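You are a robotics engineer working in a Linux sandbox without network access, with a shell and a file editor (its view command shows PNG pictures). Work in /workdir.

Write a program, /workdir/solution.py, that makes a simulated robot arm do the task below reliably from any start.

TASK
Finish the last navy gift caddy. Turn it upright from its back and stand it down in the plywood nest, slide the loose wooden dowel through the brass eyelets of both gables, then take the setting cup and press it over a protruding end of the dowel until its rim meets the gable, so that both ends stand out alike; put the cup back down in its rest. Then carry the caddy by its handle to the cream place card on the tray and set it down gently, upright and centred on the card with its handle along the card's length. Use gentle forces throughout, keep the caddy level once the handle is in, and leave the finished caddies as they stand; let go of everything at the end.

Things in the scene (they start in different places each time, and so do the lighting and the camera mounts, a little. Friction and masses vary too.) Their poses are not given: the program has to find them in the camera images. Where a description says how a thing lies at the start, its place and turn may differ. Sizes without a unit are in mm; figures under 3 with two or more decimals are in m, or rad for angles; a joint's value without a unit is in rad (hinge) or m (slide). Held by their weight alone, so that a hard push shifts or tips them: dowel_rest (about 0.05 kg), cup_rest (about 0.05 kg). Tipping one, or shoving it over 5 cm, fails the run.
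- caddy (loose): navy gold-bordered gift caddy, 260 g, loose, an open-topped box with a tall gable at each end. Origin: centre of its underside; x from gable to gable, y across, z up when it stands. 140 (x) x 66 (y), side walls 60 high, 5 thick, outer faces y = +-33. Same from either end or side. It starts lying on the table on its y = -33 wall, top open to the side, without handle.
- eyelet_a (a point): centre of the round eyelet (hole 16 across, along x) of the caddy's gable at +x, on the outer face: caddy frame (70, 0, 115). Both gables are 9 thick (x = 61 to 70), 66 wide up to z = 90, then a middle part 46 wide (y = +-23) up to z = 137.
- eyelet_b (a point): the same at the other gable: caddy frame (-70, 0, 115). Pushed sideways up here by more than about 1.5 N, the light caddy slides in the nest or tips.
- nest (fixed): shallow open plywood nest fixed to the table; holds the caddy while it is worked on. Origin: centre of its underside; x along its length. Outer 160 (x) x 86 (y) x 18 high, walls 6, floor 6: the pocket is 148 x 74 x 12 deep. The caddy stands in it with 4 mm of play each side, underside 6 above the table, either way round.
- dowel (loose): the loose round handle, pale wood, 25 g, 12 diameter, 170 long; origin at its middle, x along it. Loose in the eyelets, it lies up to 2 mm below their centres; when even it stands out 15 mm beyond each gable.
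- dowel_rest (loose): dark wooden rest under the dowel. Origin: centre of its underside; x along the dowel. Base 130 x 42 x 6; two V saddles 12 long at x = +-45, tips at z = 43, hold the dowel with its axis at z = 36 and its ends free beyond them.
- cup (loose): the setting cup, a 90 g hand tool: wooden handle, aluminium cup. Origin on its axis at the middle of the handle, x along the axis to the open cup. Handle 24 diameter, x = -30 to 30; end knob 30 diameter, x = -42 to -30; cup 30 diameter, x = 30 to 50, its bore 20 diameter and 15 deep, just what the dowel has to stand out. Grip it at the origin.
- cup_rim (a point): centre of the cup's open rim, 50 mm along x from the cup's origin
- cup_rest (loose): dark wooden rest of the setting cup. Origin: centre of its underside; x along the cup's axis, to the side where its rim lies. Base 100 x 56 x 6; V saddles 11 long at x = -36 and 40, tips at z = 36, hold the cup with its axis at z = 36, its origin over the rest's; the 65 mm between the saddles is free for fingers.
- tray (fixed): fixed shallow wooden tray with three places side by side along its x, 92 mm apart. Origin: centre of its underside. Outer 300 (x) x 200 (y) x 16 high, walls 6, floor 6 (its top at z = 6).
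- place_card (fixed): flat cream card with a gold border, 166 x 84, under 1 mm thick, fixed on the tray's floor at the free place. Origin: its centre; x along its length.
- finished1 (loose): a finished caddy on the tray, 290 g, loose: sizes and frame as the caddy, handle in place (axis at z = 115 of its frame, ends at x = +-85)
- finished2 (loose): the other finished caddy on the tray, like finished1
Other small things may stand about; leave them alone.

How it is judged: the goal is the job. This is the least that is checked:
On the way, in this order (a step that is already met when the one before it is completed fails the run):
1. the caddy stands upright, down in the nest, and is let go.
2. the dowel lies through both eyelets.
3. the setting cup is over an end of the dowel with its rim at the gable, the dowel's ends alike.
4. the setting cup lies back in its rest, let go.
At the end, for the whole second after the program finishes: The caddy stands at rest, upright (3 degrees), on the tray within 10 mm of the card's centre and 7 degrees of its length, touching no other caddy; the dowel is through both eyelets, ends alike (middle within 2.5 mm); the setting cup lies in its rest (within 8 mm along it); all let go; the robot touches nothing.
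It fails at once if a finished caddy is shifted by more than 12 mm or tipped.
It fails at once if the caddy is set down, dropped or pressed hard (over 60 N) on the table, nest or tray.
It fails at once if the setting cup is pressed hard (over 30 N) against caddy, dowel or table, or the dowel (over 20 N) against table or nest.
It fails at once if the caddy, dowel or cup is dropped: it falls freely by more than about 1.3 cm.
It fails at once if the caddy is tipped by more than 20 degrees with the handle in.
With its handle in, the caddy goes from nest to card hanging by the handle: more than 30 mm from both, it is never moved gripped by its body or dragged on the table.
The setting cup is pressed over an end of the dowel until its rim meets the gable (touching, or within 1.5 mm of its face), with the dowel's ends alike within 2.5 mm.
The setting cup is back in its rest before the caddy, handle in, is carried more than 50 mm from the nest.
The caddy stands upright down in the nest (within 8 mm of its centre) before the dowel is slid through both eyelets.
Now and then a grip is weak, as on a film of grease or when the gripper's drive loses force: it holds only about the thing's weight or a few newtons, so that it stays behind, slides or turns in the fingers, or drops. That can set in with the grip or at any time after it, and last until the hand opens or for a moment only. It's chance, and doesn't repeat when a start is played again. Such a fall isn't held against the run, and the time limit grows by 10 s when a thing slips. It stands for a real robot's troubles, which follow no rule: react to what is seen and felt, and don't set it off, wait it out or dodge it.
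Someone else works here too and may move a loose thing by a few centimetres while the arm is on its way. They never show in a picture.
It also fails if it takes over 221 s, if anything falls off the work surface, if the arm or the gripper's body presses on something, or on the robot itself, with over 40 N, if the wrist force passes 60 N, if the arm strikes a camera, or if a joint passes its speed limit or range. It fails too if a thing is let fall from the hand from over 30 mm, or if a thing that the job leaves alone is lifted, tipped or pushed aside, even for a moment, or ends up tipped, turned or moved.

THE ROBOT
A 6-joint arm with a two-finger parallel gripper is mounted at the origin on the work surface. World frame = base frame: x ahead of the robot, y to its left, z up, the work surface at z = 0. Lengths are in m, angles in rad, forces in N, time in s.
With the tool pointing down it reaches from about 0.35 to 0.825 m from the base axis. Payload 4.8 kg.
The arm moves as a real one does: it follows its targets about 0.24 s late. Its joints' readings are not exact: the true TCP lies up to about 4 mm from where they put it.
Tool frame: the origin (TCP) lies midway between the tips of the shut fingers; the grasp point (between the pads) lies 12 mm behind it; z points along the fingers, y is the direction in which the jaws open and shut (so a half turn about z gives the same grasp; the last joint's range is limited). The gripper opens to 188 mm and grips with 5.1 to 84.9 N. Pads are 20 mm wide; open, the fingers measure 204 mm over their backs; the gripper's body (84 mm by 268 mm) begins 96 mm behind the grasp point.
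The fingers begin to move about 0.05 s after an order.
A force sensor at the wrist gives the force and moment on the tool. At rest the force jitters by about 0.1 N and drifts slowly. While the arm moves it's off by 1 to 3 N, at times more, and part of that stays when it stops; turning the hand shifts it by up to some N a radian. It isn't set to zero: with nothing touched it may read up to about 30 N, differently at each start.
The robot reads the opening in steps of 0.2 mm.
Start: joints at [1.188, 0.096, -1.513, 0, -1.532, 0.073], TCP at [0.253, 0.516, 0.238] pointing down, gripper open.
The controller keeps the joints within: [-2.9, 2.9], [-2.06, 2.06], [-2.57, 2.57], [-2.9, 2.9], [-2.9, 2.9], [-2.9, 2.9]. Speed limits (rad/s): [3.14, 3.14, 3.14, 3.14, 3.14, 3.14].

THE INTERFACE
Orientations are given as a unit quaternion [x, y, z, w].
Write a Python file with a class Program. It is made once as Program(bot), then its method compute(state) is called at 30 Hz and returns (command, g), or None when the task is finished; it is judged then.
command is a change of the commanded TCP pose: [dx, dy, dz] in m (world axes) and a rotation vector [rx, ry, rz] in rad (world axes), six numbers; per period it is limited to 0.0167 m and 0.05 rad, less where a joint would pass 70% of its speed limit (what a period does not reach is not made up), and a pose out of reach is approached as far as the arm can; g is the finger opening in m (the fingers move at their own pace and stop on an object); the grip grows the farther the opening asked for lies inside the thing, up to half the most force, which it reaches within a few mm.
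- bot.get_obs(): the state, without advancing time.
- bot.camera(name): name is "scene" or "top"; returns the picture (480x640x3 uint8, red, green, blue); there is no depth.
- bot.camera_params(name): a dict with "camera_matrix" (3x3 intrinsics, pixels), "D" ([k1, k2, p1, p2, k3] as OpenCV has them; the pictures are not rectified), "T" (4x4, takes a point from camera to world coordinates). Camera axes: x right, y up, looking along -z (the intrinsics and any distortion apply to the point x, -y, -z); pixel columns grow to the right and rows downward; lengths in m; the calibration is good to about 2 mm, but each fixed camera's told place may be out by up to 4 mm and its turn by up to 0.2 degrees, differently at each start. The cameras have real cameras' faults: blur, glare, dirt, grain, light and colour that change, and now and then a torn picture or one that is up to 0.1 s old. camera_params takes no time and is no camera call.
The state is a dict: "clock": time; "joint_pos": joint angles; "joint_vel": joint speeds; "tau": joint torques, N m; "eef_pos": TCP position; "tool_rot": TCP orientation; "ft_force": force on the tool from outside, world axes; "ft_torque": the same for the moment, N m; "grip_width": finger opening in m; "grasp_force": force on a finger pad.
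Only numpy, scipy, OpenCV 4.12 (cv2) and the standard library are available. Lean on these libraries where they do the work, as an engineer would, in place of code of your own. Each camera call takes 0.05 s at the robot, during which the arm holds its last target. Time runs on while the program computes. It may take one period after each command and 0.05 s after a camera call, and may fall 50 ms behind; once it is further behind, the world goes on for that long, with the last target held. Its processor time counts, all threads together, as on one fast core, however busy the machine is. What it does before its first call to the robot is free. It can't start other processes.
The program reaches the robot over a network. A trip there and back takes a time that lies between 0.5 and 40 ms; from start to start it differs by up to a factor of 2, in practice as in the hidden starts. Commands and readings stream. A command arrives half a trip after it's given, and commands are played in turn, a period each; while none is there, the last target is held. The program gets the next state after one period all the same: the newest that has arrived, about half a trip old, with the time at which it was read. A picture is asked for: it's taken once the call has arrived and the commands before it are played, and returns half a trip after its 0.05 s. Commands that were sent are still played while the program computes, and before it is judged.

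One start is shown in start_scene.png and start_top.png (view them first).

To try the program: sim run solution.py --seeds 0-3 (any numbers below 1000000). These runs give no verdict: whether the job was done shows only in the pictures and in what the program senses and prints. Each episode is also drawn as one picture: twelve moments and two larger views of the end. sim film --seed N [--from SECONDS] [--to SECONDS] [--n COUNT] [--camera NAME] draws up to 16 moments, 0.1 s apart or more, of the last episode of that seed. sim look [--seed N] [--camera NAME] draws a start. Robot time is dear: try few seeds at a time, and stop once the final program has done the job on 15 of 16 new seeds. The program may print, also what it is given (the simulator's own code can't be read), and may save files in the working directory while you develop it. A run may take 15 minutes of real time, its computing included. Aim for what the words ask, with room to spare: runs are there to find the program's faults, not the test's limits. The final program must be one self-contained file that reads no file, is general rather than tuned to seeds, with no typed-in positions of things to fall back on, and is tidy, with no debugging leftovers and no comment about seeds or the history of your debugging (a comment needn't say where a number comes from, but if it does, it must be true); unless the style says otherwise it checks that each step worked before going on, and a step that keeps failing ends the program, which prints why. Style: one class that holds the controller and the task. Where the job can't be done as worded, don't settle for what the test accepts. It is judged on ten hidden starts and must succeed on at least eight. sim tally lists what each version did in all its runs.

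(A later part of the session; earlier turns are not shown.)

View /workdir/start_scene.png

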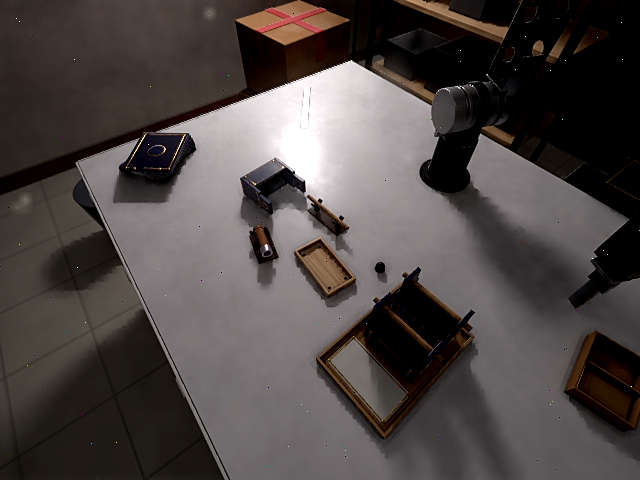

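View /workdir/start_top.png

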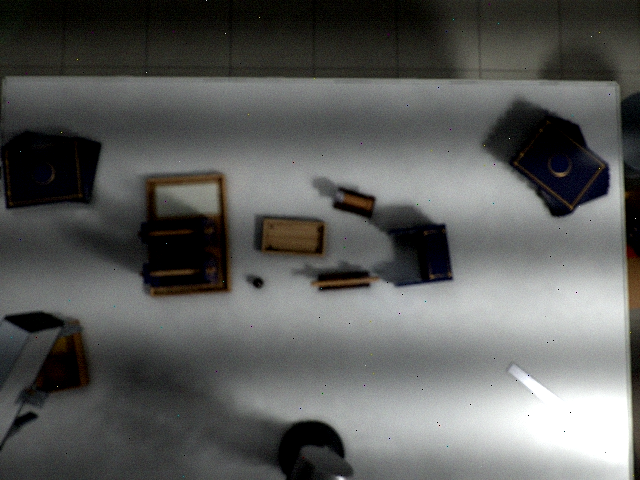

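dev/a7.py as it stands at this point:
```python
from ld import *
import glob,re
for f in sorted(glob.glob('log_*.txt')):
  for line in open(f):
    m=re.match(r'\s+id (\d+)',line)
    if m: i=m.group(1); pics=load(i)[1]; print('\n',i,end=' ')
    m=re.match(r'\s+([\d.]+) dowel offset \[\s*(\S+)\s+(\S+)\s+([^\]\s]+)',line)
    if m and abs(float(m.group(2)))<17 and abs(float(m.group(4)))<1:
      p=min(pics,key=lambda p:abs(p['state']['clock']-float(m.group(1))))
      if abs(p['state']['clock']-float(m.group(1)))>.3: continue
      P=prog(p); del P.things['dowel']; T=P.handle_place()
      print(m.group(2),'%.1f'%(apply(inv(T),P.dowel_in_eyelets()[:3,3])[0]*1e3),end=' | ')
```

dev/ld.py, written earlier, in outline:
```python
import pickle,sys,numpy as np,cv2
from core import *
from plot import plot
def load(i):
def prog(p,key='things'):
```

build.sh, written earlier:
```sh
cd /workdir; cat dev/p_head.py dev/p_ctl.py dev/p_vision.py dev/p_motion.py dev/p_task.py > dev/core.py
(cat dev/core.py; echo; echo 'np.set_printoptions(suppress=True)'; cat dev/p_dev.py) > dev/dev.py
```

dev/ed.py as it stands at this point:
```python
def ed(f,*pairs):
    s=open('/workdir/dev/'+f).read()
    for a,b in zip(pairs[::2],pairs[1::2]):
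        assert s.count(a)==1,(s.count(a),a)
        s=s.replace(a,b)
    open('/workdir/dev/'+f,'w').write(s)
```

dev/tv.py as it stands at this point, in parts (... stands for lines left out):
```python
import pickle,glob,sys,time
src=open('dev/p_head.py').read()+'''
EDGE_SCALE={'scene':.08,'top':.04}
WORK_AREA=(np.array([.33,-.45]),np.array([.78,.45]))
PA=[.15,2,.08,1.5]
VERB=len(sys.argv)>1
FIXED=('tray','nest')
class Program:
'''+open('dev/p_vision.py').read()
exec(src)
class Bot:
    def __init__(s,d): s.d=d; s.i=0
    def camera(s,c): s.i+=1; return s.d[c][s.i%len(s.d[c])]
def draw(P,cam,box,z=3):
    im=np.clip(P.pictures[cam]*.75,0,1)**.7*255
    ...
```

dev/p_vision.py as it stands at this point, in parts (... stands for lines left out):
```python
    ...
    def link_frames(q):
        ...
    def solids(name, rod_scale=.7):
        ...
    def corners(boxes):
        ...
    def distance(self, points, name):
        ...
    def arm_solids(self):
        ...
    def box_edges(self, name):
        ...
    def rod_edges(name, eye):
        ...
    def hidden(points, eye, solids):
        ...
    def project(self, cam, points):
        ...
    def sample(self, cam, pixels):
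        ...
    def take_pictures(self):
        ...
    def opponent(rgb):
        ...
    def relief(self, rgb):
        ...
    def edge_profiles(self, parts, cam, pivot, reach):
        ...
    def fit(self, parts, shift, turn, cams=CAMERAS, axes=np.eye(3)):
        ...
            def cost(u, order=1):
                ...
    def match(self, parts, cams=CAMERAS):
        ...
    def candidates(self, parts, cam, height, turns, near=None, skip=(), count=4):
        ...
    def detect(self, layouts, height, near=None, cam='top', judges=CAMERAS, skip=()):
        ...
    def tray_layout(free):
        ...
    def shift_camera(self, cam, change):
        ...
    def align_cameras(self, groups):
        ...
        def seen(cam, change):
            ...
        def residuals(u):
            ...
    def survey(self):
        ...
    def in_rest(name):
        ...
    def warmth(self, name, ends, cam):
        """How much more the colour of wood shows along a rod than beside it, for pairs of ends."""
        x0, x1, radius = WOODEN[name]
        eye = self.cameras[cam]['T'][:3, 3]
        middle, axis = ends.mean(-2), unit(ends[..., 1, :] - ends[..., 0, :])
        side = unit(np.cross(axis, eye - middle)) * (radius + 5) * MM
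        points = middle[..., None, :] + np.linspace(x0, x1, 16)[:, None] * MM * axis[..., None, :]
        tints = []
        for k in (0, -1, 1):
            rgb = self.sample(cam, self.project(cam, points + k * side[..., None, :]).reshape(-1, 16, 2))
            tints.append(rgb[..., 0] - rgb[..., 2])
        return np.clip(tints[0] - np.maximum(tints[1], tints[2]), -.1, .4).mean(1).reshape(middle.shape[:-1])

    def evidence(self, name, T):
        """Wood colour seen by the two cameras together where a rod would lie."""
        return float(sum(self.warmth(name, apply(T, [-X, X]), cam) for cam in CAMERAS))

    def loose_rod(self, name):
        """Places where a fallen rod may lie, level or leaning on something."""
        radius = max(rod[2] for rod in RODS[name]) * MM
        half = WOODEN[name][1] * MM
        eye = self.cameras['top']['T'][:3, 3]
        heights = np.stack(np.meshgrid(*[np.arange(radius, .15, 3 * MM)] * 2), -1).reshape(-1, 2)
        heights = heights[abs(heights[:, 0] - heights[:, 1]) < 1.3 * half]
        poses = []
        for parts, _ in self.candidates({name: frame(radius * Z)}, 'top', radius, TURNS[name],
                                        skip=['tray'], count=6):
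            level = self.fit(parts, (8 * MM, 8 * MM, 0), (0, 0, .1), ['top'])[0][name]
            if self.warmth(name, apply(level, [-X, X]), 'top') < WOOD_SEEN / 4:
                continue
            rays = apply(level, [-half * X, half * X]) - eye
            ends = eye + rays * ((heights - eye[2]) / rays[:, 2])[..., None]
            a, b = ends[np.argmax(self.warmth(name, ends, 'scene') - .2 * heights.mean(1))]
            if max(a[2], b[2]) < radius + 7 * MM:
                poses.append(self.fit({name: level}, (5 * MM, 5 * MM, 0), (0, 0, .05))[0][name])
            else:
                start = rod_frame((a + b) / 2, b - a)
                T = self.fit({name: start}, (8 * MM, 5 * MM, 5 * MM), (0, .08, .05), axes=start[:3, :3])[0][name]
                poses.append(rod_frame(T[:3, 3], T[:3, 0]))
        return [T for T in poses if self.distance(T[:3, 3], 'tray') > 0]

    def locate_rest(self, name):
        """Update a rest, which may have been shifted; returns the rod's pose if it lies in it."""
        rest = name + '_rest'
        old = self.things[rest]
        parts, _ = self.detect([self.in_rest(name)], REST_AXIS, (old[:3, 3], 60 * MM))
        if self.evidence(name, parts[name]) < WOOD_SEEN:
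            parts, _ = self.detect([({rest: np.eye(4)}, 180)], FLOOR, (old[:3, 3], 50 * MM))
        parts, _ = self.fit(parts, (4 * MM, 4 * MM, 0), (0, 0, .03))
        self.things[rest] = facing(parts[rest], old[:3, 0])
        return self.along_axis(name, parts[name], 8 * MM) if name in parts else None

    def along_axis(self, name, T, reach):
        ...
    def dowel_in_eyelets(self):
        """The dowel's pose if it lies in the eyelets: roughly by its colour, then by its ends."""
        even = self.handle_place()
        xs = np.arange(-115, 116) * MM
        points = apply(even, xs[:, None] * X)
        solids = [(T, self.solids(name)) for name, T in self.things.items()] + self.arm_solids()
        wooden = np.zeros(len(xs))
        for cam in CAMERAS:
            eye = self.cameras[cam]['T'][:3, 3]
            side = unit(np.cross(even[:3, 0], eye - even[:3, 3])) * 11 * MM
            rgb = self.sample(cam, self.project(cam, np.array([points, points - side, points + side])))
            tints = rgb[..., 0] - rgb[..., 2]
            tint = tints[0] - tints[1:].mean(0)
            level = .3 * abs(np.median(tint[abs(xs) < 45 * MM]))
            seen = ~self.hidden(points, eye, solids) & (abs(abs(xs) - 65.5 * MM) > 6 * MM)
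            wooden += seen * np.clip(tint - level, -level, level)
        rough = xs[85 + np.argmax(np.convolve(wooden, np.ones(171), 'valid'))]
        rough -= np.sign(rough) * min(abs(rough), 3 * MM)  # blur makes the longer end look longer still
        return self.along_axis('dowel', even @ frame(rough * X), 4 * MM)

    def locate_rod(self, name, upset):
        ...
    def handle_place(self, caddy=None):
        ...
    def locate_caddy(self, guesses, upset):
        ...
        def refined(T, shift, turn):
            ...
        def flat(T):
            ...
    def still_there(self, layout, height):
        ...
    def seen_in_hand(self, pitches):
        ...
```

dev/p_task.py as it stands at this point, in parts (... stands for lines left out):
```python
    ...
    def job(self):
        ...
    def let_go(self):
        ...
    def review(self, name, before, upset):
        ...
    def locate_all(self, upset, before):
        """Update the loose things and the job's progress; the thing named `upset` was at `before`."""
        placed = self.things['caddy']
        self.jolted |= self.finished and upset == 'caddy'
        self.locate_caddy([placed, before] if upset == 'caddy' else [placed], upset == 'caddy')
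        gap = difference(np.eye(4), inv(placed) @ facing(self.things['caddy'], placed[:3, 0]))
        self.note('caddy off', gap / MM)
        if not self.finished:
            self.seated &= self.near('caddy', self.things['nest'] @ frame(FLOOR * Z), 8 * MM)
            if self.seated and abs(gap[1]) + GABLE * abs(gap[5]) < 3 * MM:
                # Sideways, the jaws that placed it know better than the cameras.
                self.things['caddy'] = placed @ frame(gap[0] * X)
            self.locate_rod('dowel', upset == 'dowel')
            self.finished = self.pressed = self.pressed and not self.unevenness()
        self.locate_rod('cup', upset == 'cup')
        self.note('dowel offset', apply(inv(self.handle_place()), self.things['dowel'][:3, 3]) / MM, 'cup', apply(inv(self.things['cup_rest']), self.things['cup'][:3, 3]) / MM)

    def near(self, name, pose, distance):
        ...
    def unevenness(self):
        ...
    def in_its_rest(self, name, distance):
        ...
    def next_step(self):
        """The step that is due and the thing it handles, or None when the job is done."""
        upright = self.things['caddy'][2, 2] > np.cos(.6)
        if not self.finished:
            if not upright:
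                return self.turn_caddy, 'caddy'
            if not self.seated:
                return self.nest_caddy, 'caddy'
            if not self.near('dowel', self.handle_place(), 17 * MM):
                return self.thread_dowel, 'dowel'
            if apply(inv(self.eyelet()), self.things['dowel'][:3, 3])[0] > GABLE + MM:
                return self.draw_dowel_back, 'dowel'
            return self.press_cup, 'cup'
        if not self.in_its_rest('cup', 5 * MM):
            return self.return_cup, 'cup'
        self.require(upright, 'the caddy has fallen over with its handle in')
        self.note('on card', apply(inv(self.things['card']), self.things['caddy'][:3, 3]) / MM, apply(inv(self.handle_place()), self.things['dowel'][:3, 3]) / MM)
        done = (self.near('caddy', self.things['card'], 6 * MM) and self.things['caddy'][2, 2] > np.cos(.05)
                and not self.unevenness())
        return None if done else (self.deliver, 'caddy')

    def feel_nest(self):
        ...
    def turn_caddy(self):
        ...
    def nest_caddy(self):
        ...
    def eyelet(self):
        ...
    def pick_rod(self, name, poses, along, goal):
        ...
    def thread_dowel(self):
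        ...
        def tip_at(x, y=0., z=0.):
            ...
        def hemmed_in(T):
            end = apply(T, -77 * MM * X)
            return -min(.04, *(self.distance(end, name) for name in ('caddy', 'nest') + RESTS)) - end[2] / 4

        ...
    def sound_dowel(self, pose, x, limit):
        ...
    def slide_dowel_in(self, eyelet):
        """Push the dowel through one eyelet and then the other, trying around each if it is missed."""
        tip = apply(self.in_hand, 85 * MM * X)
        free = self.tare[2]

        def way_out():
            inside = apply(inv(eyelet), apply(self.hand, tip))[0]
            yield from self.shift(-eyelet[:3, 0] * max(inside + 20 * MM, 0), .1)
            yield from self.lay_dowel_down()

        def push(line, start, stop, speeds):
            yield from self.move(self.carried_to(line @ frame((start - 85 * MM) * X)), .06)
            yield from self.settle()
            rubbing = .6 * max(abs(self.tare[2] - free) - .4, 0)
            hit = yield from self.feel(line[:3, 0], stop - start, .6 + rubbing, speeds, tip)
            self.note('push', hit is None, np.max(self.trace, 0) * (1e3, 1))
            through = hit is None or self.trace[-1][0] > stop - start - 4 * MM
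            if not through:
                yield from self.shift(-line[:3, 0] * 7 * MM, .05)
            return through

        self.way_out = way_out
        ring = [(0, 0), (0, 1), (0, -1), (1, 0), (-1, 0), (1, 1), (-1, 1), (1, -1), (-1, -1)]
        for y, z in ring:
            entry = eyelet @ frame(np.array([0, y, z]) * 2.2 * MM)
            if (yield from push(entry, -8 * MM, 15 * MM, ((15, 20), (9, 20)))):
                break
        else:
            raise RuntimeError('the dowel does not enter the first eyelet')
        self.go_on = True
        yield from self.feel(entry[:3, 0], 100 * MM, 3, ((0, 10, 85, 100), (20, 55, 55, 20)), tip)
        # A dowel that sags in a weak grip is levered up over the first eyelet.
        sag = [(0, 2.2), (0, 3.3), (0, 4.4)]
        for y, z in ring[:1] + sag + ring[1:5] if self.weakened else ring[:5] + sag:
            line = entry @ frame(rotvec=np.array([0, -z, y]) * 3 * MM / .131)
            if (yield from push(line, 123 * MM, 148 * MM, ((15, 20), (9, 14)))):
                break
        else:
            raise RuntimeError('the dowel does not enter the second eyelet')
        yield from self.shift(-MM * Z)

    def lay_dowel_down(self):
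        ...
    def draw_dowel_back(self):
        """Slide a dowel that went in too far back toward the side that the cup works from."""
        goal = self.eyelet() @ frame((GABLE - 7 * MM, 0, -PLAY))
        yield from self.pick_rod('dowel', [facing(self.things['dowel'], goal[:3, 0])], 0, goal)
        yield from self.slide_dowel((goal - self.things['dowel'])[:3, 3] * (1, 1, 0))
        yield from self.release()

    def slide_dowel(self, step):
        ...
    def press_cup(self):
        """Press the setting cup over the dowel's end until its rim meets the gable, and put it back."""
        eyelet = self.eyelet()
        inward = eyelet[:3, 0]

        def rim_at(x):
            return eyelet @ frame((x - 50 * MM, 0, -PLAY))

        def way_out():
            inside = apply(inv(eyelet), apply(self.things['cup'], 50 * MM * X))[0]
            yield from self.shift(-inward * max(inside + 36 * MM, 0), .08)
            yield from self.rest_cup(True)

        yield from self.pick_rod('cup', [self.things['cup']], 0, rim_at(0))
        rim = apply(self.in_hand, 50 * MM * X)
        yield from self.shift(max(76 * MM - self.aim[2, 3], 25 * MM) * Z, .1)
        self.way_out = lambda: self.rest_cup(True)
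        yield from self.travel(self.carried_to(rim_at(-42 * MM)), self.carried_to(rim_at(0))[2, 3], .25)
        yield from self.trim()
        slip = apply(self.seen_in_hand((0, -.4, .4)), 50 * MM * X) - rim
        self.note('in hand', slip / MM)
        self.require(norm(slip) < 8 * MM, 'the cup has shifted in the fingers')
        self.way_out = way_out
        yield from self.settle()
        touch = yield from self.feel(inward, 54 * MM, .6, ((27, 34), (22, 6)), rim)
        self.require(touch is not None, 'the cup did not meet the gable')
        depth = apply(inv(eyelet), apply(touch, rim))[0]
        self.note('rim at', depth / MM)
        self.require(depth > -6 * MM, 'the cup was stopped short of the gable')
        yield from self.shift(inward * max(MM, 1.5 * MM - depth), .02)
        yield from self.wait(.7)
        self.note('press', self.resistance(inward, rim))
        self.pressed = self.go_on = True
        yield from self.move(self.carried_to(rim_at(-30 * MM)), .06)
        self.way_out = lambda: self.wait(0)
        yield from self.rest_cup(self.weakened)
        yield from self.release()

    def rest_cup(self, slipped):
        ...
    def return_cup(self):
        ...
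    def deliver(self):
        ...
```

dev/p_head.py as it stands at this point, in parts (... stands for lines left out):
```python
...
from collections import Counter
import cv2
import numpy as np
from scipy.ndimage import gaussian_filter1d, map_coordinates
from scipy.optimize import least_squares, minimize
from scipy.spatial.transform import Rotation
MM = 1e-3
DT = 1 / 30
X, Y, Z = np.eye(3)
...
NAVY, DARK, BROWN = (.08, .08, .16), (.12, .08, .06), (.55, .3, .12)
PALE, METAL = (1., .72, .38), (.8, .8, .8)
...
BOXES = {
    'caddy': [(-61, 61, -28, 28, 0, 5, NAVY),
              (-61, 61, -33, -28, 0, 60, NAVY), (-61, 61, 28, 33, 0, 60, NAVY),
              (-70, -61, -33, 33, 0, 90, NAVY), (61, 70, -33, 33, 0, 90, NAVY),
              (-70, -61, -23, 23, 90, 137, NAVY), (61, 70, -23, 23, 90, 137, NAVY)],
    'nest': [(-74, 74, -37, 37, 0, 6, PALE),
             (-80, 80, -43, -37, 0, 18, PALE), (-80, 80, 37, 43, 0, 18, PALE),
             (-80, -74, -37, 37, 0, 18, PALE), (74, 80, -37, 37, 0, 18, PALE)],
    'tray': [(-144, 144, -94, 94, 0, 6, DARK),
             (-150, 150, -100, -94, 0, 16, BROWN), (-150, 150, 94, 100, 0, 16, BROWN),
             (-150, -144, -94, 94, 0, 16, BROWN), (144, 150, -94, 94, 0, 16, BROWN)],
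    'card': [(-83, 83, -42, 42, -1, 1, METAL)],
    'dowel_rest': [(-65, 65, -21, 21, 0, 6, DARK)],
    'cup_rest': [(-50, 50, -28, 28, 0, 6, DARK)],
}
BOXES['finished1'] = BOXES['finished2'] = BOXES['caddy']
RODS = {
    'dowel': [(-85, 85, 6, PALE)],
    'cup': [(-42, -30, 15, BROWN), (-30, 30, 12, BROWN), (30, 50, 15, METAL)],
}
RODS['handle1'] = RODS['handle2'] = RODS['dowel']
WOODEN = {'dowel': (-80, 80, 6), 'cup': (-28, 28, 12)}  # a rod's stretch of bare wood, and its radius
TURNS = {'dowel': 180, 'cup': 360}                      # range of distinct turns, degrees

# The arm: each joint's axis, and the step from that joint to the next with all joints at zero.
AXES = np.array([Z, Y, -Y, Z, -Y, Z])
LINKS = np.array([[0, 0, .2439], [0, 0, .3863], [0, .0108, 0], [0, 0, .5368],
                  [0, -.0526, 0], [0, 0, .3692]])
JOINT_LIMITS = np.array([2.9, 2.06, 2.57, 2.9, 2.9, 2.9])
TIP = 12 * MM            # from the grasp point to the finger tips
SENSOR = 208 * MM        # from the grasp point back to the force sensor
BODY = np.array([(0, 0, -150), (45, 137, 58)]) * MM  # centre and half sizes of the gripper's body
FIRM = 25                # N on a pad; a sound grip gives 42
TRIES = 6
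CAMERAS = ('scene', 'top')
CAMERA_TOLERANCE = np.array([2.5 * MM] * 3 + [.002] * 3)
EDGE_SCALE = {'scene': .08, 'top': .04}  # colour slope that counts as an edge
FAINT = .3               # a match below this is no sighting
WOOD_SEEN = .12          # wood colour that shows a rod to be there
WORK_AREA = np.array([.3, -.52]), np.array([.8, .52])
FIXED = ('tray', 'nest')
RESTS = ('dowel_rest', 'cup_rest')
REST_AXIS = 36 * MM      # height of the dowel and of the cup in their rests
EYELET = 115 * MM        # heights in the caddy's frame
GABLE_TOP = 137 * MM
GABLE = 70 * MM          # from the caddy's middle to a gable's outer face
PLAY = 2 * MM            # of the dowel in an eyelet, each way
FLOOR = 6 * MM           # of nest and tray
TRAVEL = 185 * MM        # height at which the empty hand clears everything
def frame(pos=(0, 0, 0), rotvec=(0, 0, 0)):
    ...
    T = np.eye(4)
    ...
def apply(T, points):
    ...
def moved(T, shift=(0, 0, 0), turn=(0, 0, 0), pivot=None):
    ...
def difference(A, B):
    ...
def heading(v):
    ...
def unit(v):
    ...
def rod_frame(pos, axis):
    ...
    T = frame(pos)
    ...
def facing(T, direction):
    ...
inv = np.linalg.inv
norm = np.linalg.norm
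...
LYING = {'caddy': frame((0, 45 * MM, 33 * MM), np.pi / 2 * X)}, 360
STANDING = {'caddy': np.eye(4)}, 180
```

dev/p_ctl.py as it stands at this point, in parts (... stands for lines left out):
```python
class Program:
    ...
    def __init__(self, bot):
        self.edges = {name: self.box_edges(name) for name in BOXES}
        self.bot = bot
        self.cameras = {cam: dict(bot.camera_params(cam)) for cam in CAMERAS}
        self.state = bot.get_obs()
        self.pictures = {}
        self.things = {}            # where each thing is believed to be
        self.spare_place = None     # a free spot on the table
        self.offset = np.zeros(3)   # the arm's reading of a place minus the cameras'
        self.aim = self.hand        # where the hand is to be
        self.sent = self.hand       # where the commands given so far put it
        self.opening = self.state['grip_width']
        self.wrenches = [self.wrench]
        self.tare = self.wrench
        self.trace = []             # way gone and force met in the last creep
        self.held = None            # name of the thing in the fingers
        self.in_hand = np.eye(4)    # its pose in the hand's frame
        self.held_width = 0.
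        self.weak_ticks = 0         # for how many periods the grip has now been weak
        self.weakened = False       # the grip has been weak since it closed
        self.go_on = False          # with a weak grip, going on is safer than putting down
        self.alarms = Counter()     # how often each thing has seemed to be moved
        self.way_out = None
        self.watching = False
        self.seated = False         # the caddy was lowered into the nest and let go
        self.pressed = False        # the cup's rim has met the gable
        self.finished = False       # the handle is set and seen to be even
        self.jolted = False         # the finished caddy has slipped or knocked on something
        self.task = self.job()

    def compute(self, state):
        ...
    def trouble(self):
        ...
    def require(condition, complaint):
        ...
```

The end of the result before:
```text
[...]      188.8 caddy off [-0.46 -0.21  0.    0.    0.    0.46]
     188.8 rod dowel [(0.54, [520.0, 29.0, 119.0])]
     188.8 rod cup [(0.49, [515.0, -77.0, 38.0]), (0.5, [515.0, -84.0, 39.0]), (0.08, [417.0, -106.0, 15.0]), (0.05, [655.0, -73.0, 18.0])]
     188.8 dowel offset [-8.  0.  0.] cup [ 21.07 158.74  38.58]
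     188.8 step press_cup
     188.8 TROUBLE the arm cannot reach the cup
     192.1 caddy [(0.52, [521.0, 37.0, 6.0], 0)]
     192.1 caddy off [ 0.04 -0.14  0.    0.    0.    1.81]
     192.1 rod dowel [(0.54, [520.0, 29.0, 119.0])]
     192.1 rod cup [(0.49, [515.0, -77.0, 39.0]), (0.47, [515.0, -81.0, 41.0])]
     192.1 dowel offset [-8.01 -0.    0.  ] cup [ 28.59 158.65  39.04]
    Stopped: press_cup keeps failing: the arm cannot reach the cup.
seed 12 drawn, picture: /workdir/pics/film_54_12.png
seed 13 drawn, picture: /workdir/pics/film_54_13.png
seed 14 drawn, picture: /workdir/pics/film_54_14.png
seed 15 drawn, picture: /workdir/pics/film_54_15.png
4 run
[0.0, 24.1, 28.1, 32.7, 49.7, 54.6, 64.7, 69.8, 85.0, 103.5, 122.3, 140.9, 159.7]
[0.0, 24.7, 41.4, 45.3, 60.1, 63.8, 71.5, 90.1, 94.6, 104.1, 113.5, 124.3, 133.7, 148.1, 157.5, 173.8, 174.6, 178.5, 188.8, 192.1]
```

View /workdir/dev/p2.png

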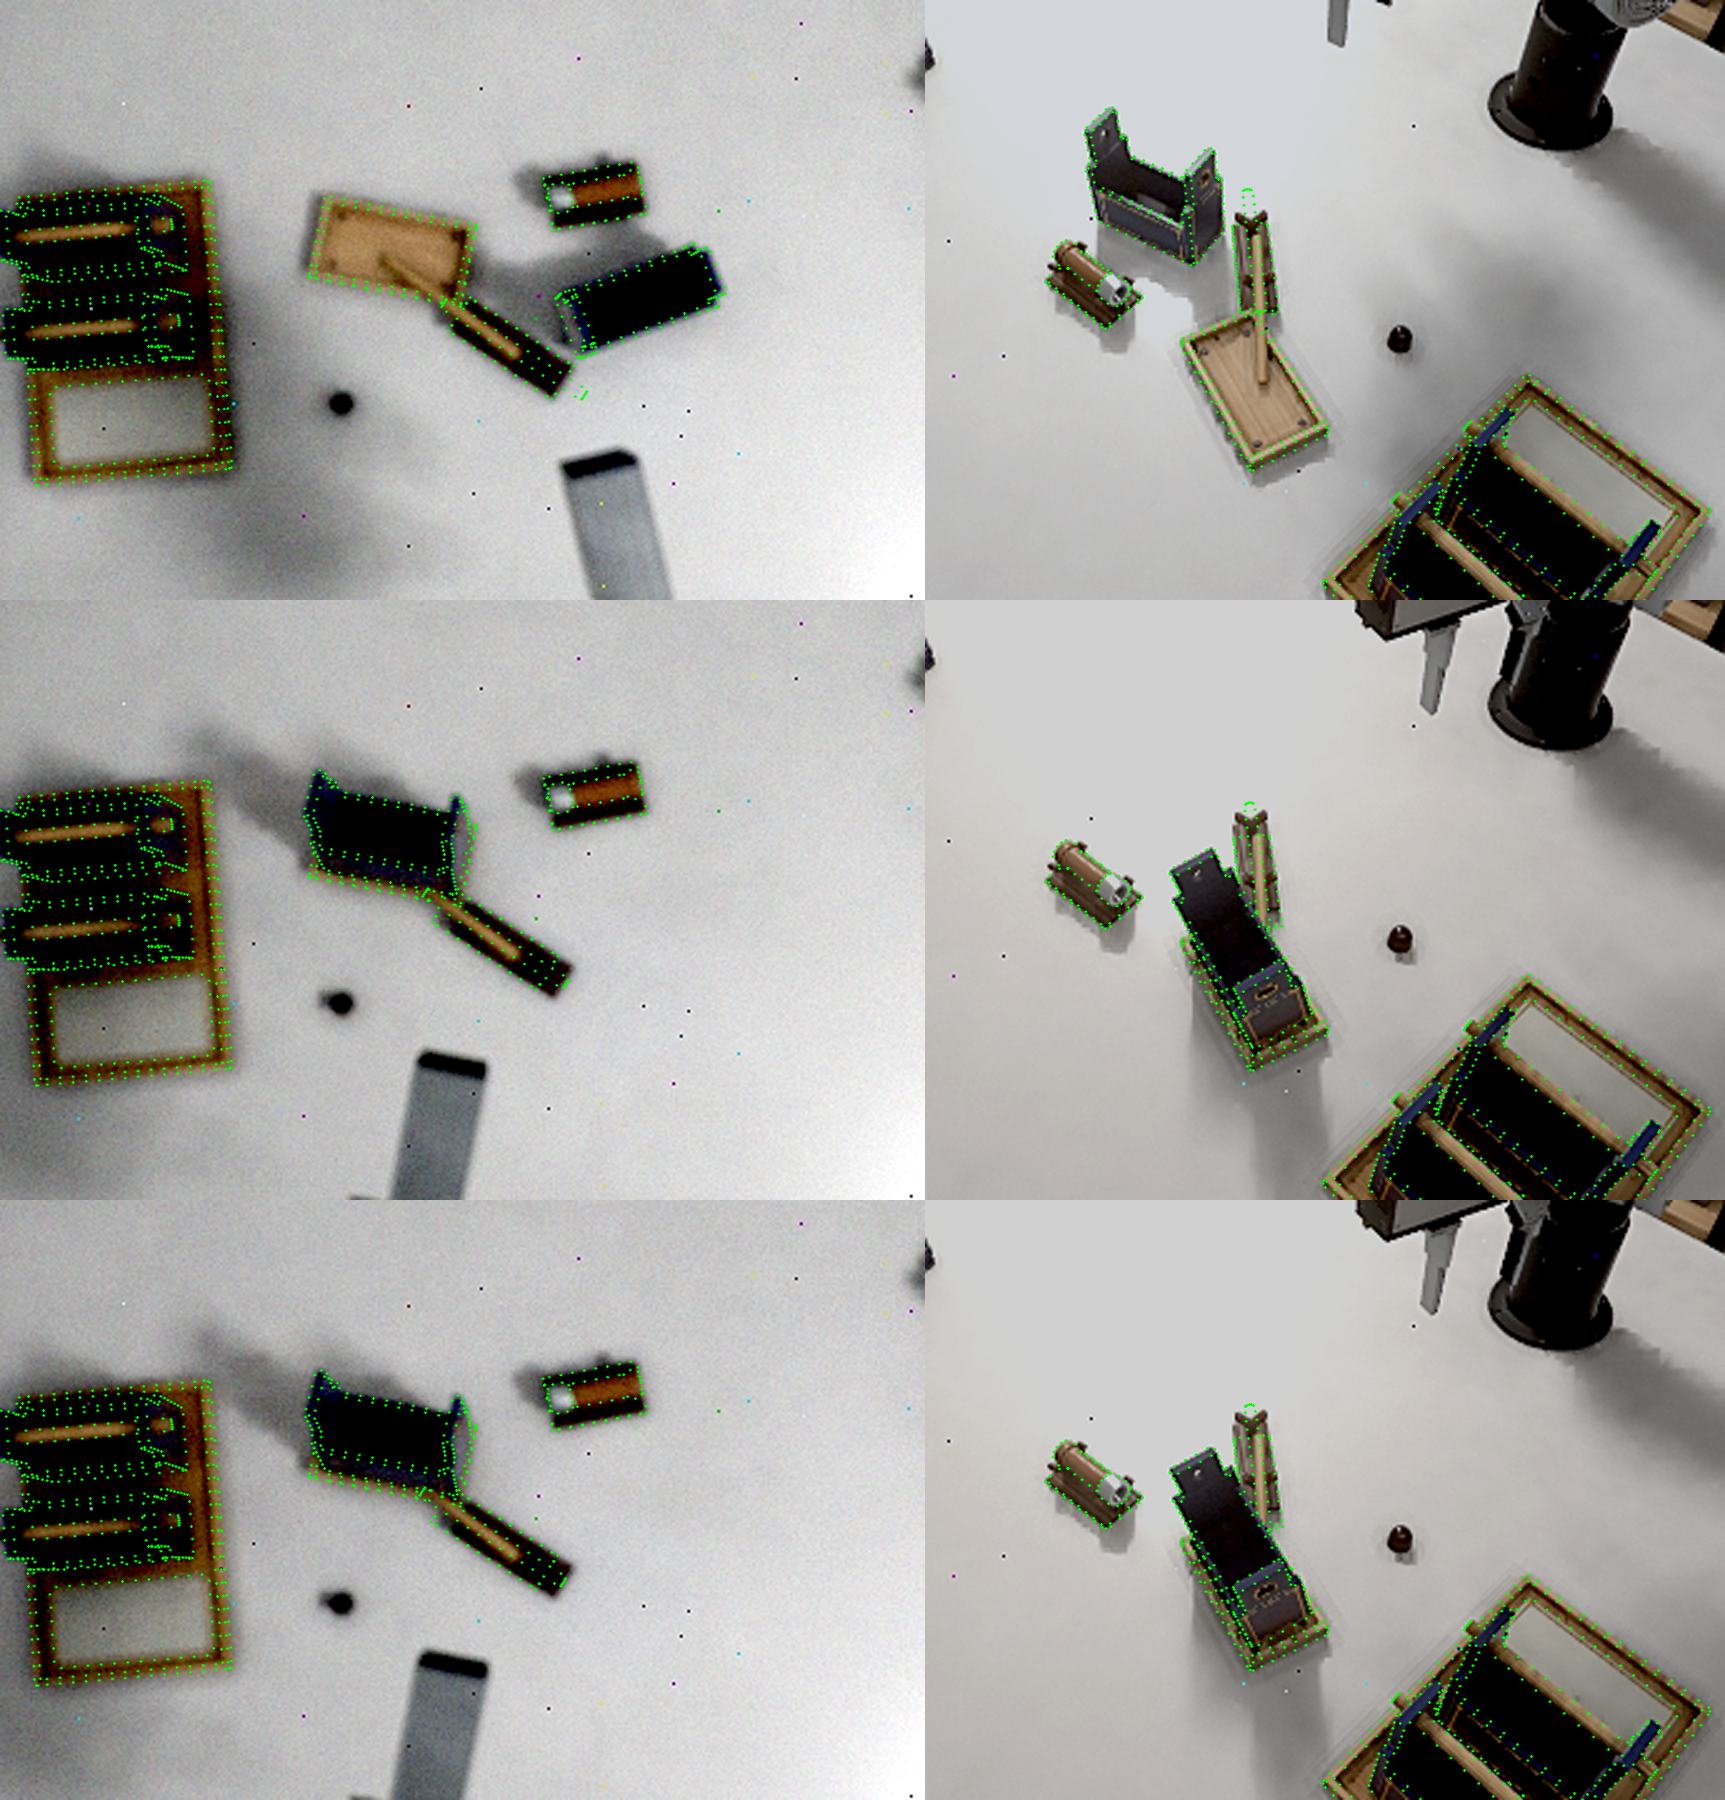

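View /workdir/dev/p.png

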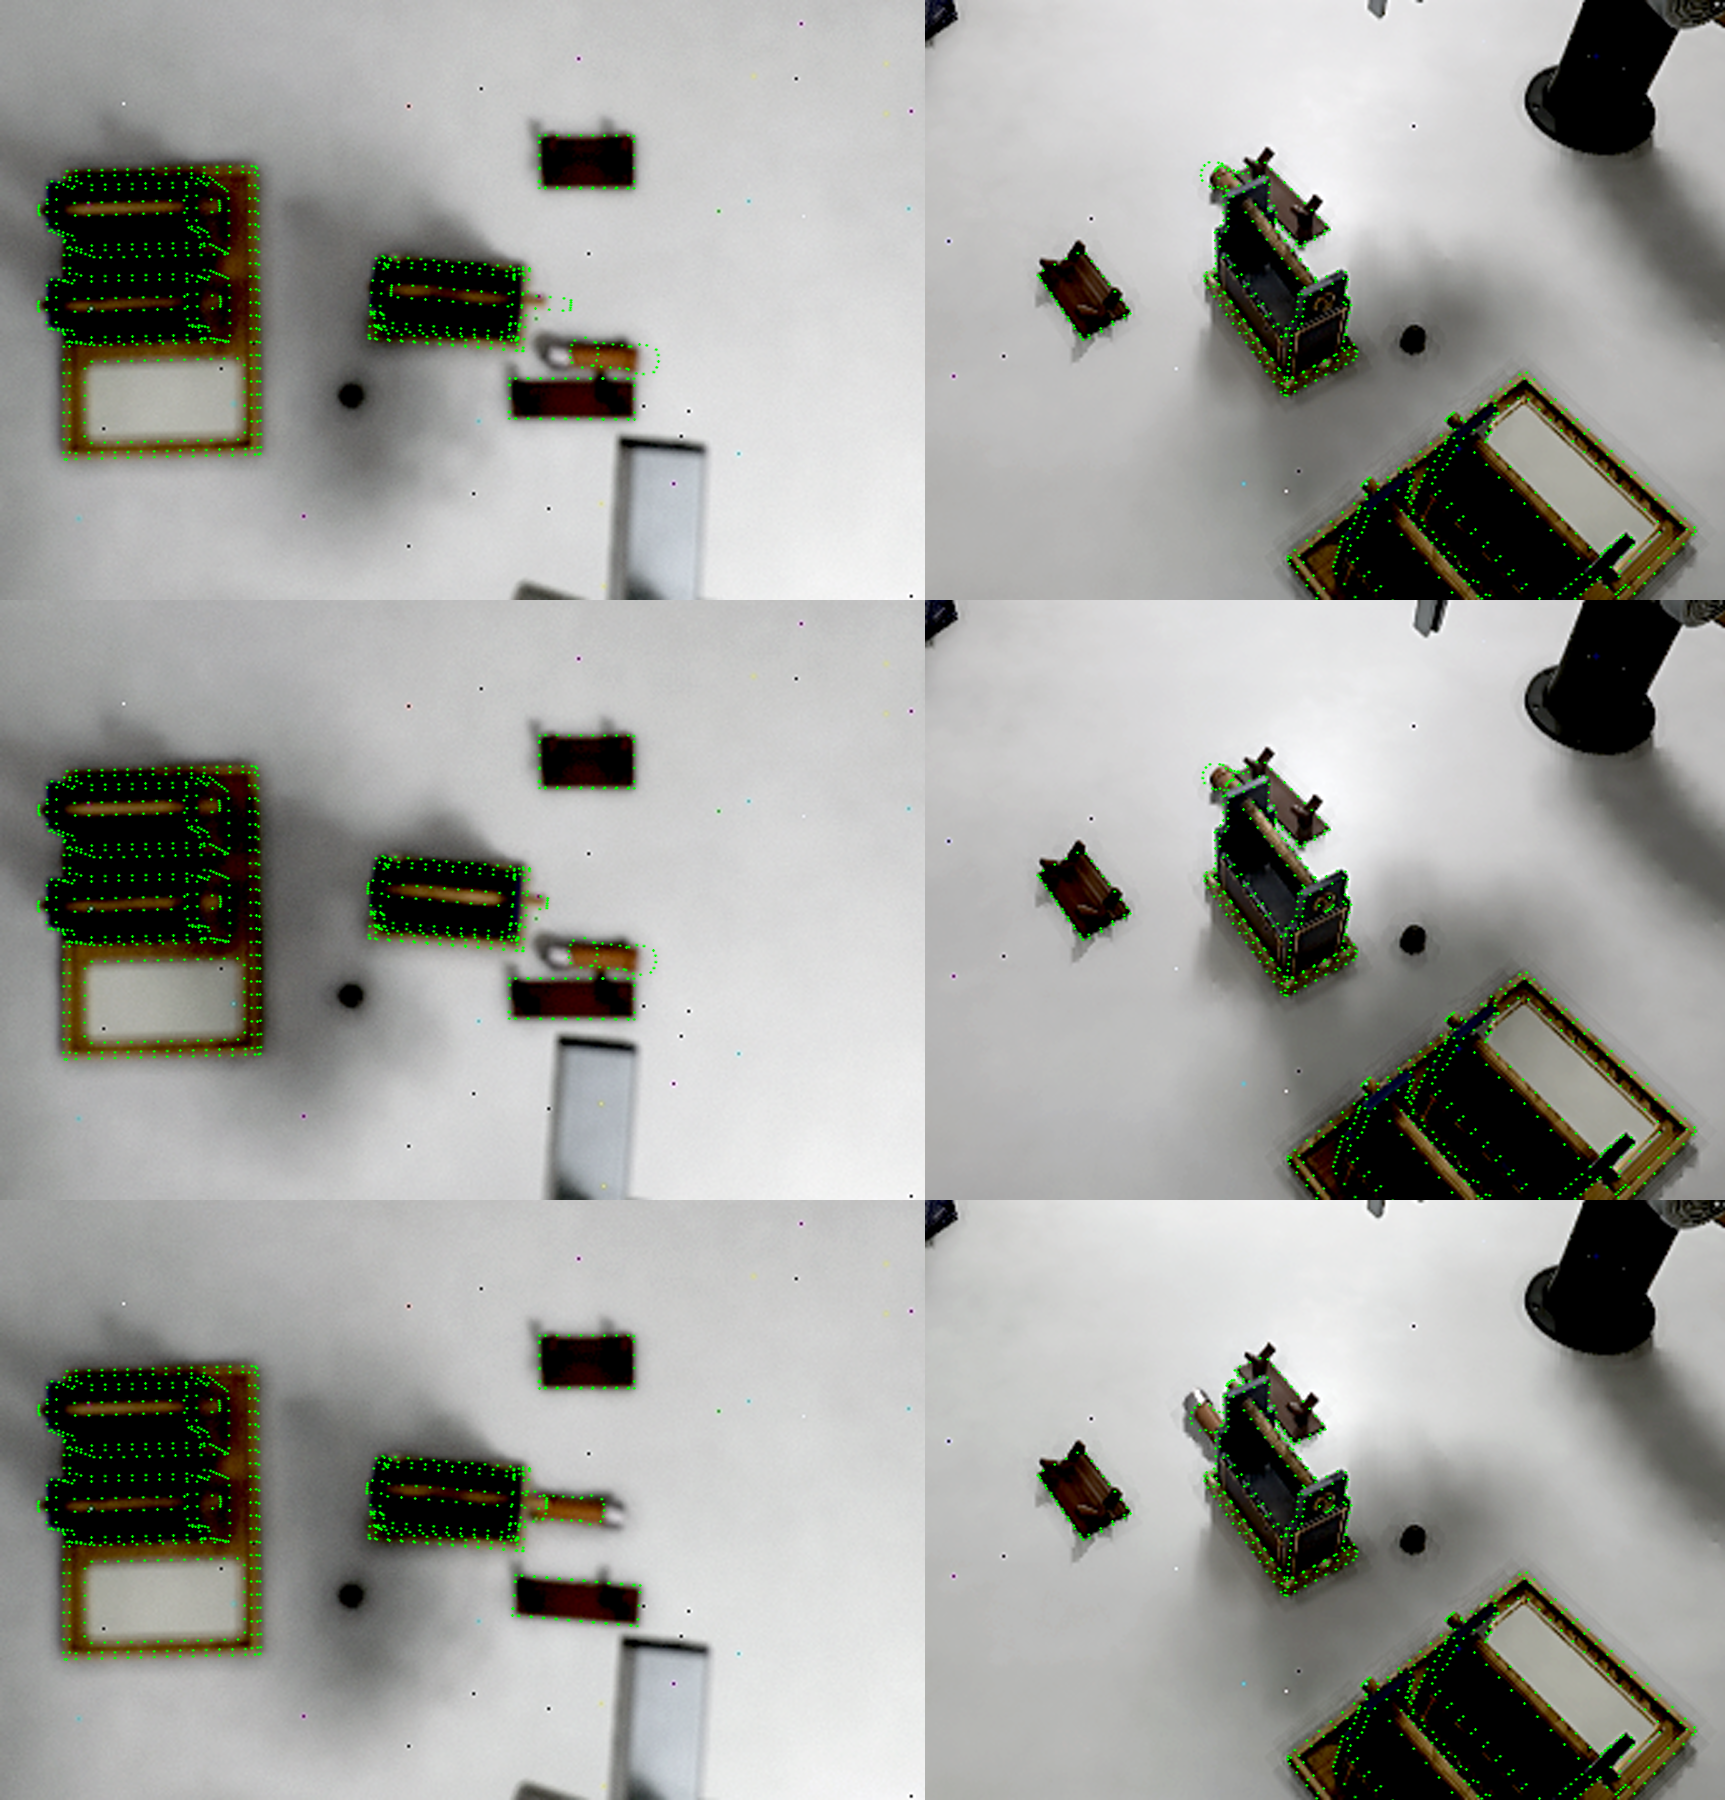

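```bash
cd /workdir; python3 - <<'E'
import sys; sys.path.insert(0,'/workdir/dev')
from ed import ed
s=open('dev/p_vision.py').read()
a=s.index("    def loose_rod("); b=s.index("    def locate_rest(")
s=s[:a]+'''    def wood_shift(self, name, T, reach):
        """How far along its axis, within `reach`, a rod's wood is seen to lie from pose T."""
        x0, x1, radius = WOODEN[name]
        points = apply(T, np.arange(x0 - reach, x1 + reach + 1)[:, None] * MM * X)
        solids = [(P, self.solids(thing) + np.array([-3, 3]) * MM * X[:, None]) if thing == 'caddy'
                  else (P, self.solids(thing)) for thing, P in self.things.items()]
        wooden = np.zeros(len(points))
        for cam in CAMERAS:
            eye = self.cameras[cam]['T'][:3, 3]
            side = unit(np.cross(T[:3, 0], eye - T[:3, 3])) * (radius + 5) * MM
            rgb = self.sample(cam, self.project(cam, np.array([points, points - side, points + side])))
            tints = rgb[..., 0] - rgb[..., 2]
            tint = tints[0] - tints[1:].mean(0)
            level = .3 * abs(np.percentile(tint, 75))
            seen = ~self.hidden(points, eye, solids + self.arm_solids())
            wooden += seen * np.clip(tint - level, -level, level)
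        return (np.argmax(np.convolve(wooden, np.ones(x1 - x0 + 1), 'valid')) - reach) * MM

    def loose_rod(self, name):
        """Places where a fallen rod may lie: on the table, or leaning on something."""
        radius = max(rod[2] for rod in RODS[name]) * MM
        x0, x1, _ = WOODEN[name]
        eye = self.cameras['top']['T'][:3, 3]
        props = [thing for thing in ('caddy', 'nest') + RESTS]
        highest = .15 if name == 'dowel' else .05
        heights = np.stack(np.meshgrid(*[np.arange(radius, highest, 3 * MM)] * 2), -1).reshape(-1, 2)
        heights = heights[abs(heights[:, 0] - heights[:, 1]) < .65 * (x1 - x0) * MM]
        poses = []
        for parts, _ in self.candidates({name: frame(radius * Z)}, 'top', radius, TURNS[name],
                                        skip=['tray'], count=6):
            T = self.fit(parts, (8 * MM, 8 * MM, 0), (0, 0, .1), ['top'])[0][name]
            if self.warmth(name, apply(T, [x0 * MM * X, x1 * MM * X]), 'top') < WOOD_SEEN / 4:
                continue
            T = T @ frame(self.wood_shift(name, T, 40) * X)
            line = apply(T, np.linspace(x0, x1, 9)[:, None] * MM * X)
            shift, turn = (4 * MM, 5 * MM, 0), (0, 0, .05)
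            if min(self.distance(line, thing).min() for thing in props) == 0:
                rays = line[[0, -1]] - eye
                ends = eye + rays * ((heights - eye[2]) / rays[:, 2])[..., None]
                a, b = ends[np.argmax(self.warmth(name, ends, 'scene') - .5 * heights.mean(1))]
                if max(a[2], b[2]) > radius + 7 * MM:
                    T = rod_frame((a + b) / 2, b - a) @ frame(-(x0 + x1) / 2 * MM * X)
                    shift, turn = (6 * MM, 5 * MM, 5 * MM), (0, .08, .05)
            fits = [self.fit({name: P}, shift, turn, axes=P[:3, :3])
                    for P in (T, T @ frame((x0 + x1) * MM * X, np.pi * Z))[:TURNS[name] // 180]]
            T = max(fits, key=lambda f: f[1])[0][name]
            poses.append(rod_frame(T[:3, 3], T[:3, 0]))
        return [T for T in poses if self.distance(T[:3, 3], 'tray') > 0]

'''.replace("[thing for thing in ('caddy', 'nest') + RESTS]","('caddy', 'nest') + RESTS")+s[b:]
a=s.index("        xs = np.arange(-115"); b=s.index("        rough -= np.sign")
s=s[:a]+"        rough = self.wood_shift('dowel', even, 22)\n"+s[b:]
open('dev/p_vision.py','w').write(s)
ed('p_vision.py',
'''        x0, x1, radius = WOODEN[name]
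        eye = self.cameras[cam]['T'][:3, 3]
        middle''','''        x0, x1, radius = WOODEN[name]
        eye = self.cameras[cam]['T'][:3, 3]
        middle''',
"np.linspace(x0, x1, 16)[:, None] * MM * axis","np.linspace(-.47, .47, 16)[:, None] * (x1 - x0) * MM * axis",
'''        return float(sum(self.warmth(name, apply(T, [-X, X]), cam) for cam in CAMERAS))''',
'''        ends = apply(T, np.outer(WOODEN[name][:2], MM * X))
        return float(sum(self.warmth(name, ends, cam) for cam in CAMERAS))''',
'''        solids = [(P, self.solids(thing) + np.array([-3, 3]) * MM * X[:, None]) if thing == 'caddy'
                  else (P, self.solids(thing)) for thing, P in self.things.items()]
''','''        blur = np.outer(X, (-2 * MM, 2 * MM))
        solids = [(P, self.solids(thing) + blur) for thing, P in self.things.items()]
''',
"along a rod than beside it, for pairs of ends.","between pairs of ends than beside the line.")
ed('p_head.py',"{'dowel': (-80, 80, 6), 'cup': (-28, 28, 12)}","{'dowel': (-85, 85, 6), 'cup': (-42, 30, 12)}")
ed('p_ctl.py',"        self.pressed = False ","        self.threaded = False       # the dowel was seen in both eyelets and not touched since\n        self.pressed = False ")
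ed('p_task.py',
"            self.locate_rod('dowel', upset == 'dowel')\n","""            if not (self.threaded and self.seated):
                self.locate_rod('dowel', upset == 'dowel')
            self.threaded = self.near('dowel', self.handle_place(), 17 * MM)
""",
"            if not self.near('dowel', self.handle_place(), 17 * MM):\n","            if not self.threaded:\n",
"        self.way_out = way_out\n        yield from self.settle()\n        touch = yield from self.feel(inward, 54","        self.way_out, self.threaded = way_out, False\n        yield from self.settle()\n        touch = yield from self.feel(inward, 54",
"        yield from self.pick_rod('dowel', [facing(","        self.threaded = False\n        yield from self.pick_rod('dowel', [facing(")
E
sh dev/build.sh; cd dev; python3 a7.py; cat > a8.py <<'E'
from ld import *
rows=[]
for i,t,n in (('37773',104.1,'cup'),('37773',148.1,'cup'),('37773',178.5,'cup'),('104060',76.8,'dowel'),('39313',64.7,'dowel'),('2930',91,'dowel')):
    pics=load(i)[1]; P=prog(min(pics,key=lambda p:abs(p['state']['clock']-t))); P.seated=False
    P.locate_rod(n,True); T=P.things[n]; print(T[:3,0].round(2)); r=[]
    for cam in CAMERAS:
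        c=P.project(cam,T[:3,3]).astype(int); r.append(draw(P,cam,(c[0]-55,c[1]-45,c[0]+55,c[1]+45),4))
    rows.append(np.hstack(r))
cv2.imwrite('p.png',np.hstack([np.vstack(rows[:3]),np.vstack(rows[3:])]))
E
echo; python3 a8.py
```

View /workdir/dev/p.png

```text

 64469 -8.49 -8.4 | 0.76 0.9 | 0.16 0.2 | 
 39313 
 104060 -4.59 -4.6 | 1.13 1.2 | -0.44 -0.4 | 
 37773 -7.62 -7.6 | -8.83 -8.8 | -8.63 -8.5 | -8.62 -8.3 | -8.44 -8.5 | -8. -8.0 | -8.01 -8.0 | 
 64469 
 39313 
 104060 1.44 -4.9 | 
 37773 -0.33 -8.5 | 
 91927 12.03 -10.3 | 12.51 -10.9 | 12.89 -13.7 | 12.82 -17.6 | 13.13 -10.4 | 13.18 -10.4 | 13.94 -14.0 | 
 211987 -10.34 -10.3 | -0.56 -0.4 | -0.23 -0.3 | 
 89970 -9.42 -9.4 | 0.61 0.5 | -0.55 -0.5 | 
 67705 -11.34 -11.3 | 0.63 0.5 | -0.36 -0.4 | 
 2930 -8.46 -8.4 | 0.34 0.3 | -0.57 -0.6 | 
 84321 -11.31 -11.4 | 0.19 0.2 | -0.75 -0.6 | 
 53555 -9.72 -9.6 | 1.63 1.4 | -0.63 -0.6 | 
 126064 -11.35 -11.3 | -0.33 -0.3 | -0.69 -0.7 | 
 64469 
 39313 
 104060 
 37773 -0.82 -8.5 | 
rod cup [(0.39, [469.0, -114.0, 15.0]), (0.4, [469.0, -114.0, 15.0]), (0.06, [421.0, -103.0, 15.0]), (0.38, [469.0, -114.0, 15.0])]
[0.11 0.99 0.  ]
rod cup [(0.39, [472.0, -114.0, 15.0]), (0.46, [470.0, -114.0, 15.0]), (0.39, [472.0, -114.0, 15.0])]
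[0.03 1.   0.  ]
rod cup [(0.5, [514.0, -90.0, 15.0]), (0.49, [513.0, -90.0, 15.0])]
[-0.09 -1.    0.  ]
rod dowel [(0.51, [605.0, -97.0, 6.0]), (0.51, [605.0, -97.0, 6.0]), (0.52, [605.0, -93.0, 6.0]), (0.51, [605.0, -98.0, 6.0]), (0.08, [535.0, 74.0, 13.0]), (0.43, [603.0, -64.0, 6.0])]
[-0.07  1.    0.  ]
rod dowel [(0.39, [492.0, -20.0, 36.0])]
[0.56 0.83 0.  ]
rod dowel [(0.61, [526.0, -238.0, 6.0]), (0.61, [526.0, -238.0, 6.0]), (0.61, [526.0, -238.0, 6.0]), (0.61, [525.0, -239.0, 6.0]), (0.56, [527.0, -213.0, 6.0]), (0.48, [522.0, -279.0, 6.0])]
[0.08 1.   0.  ]
```

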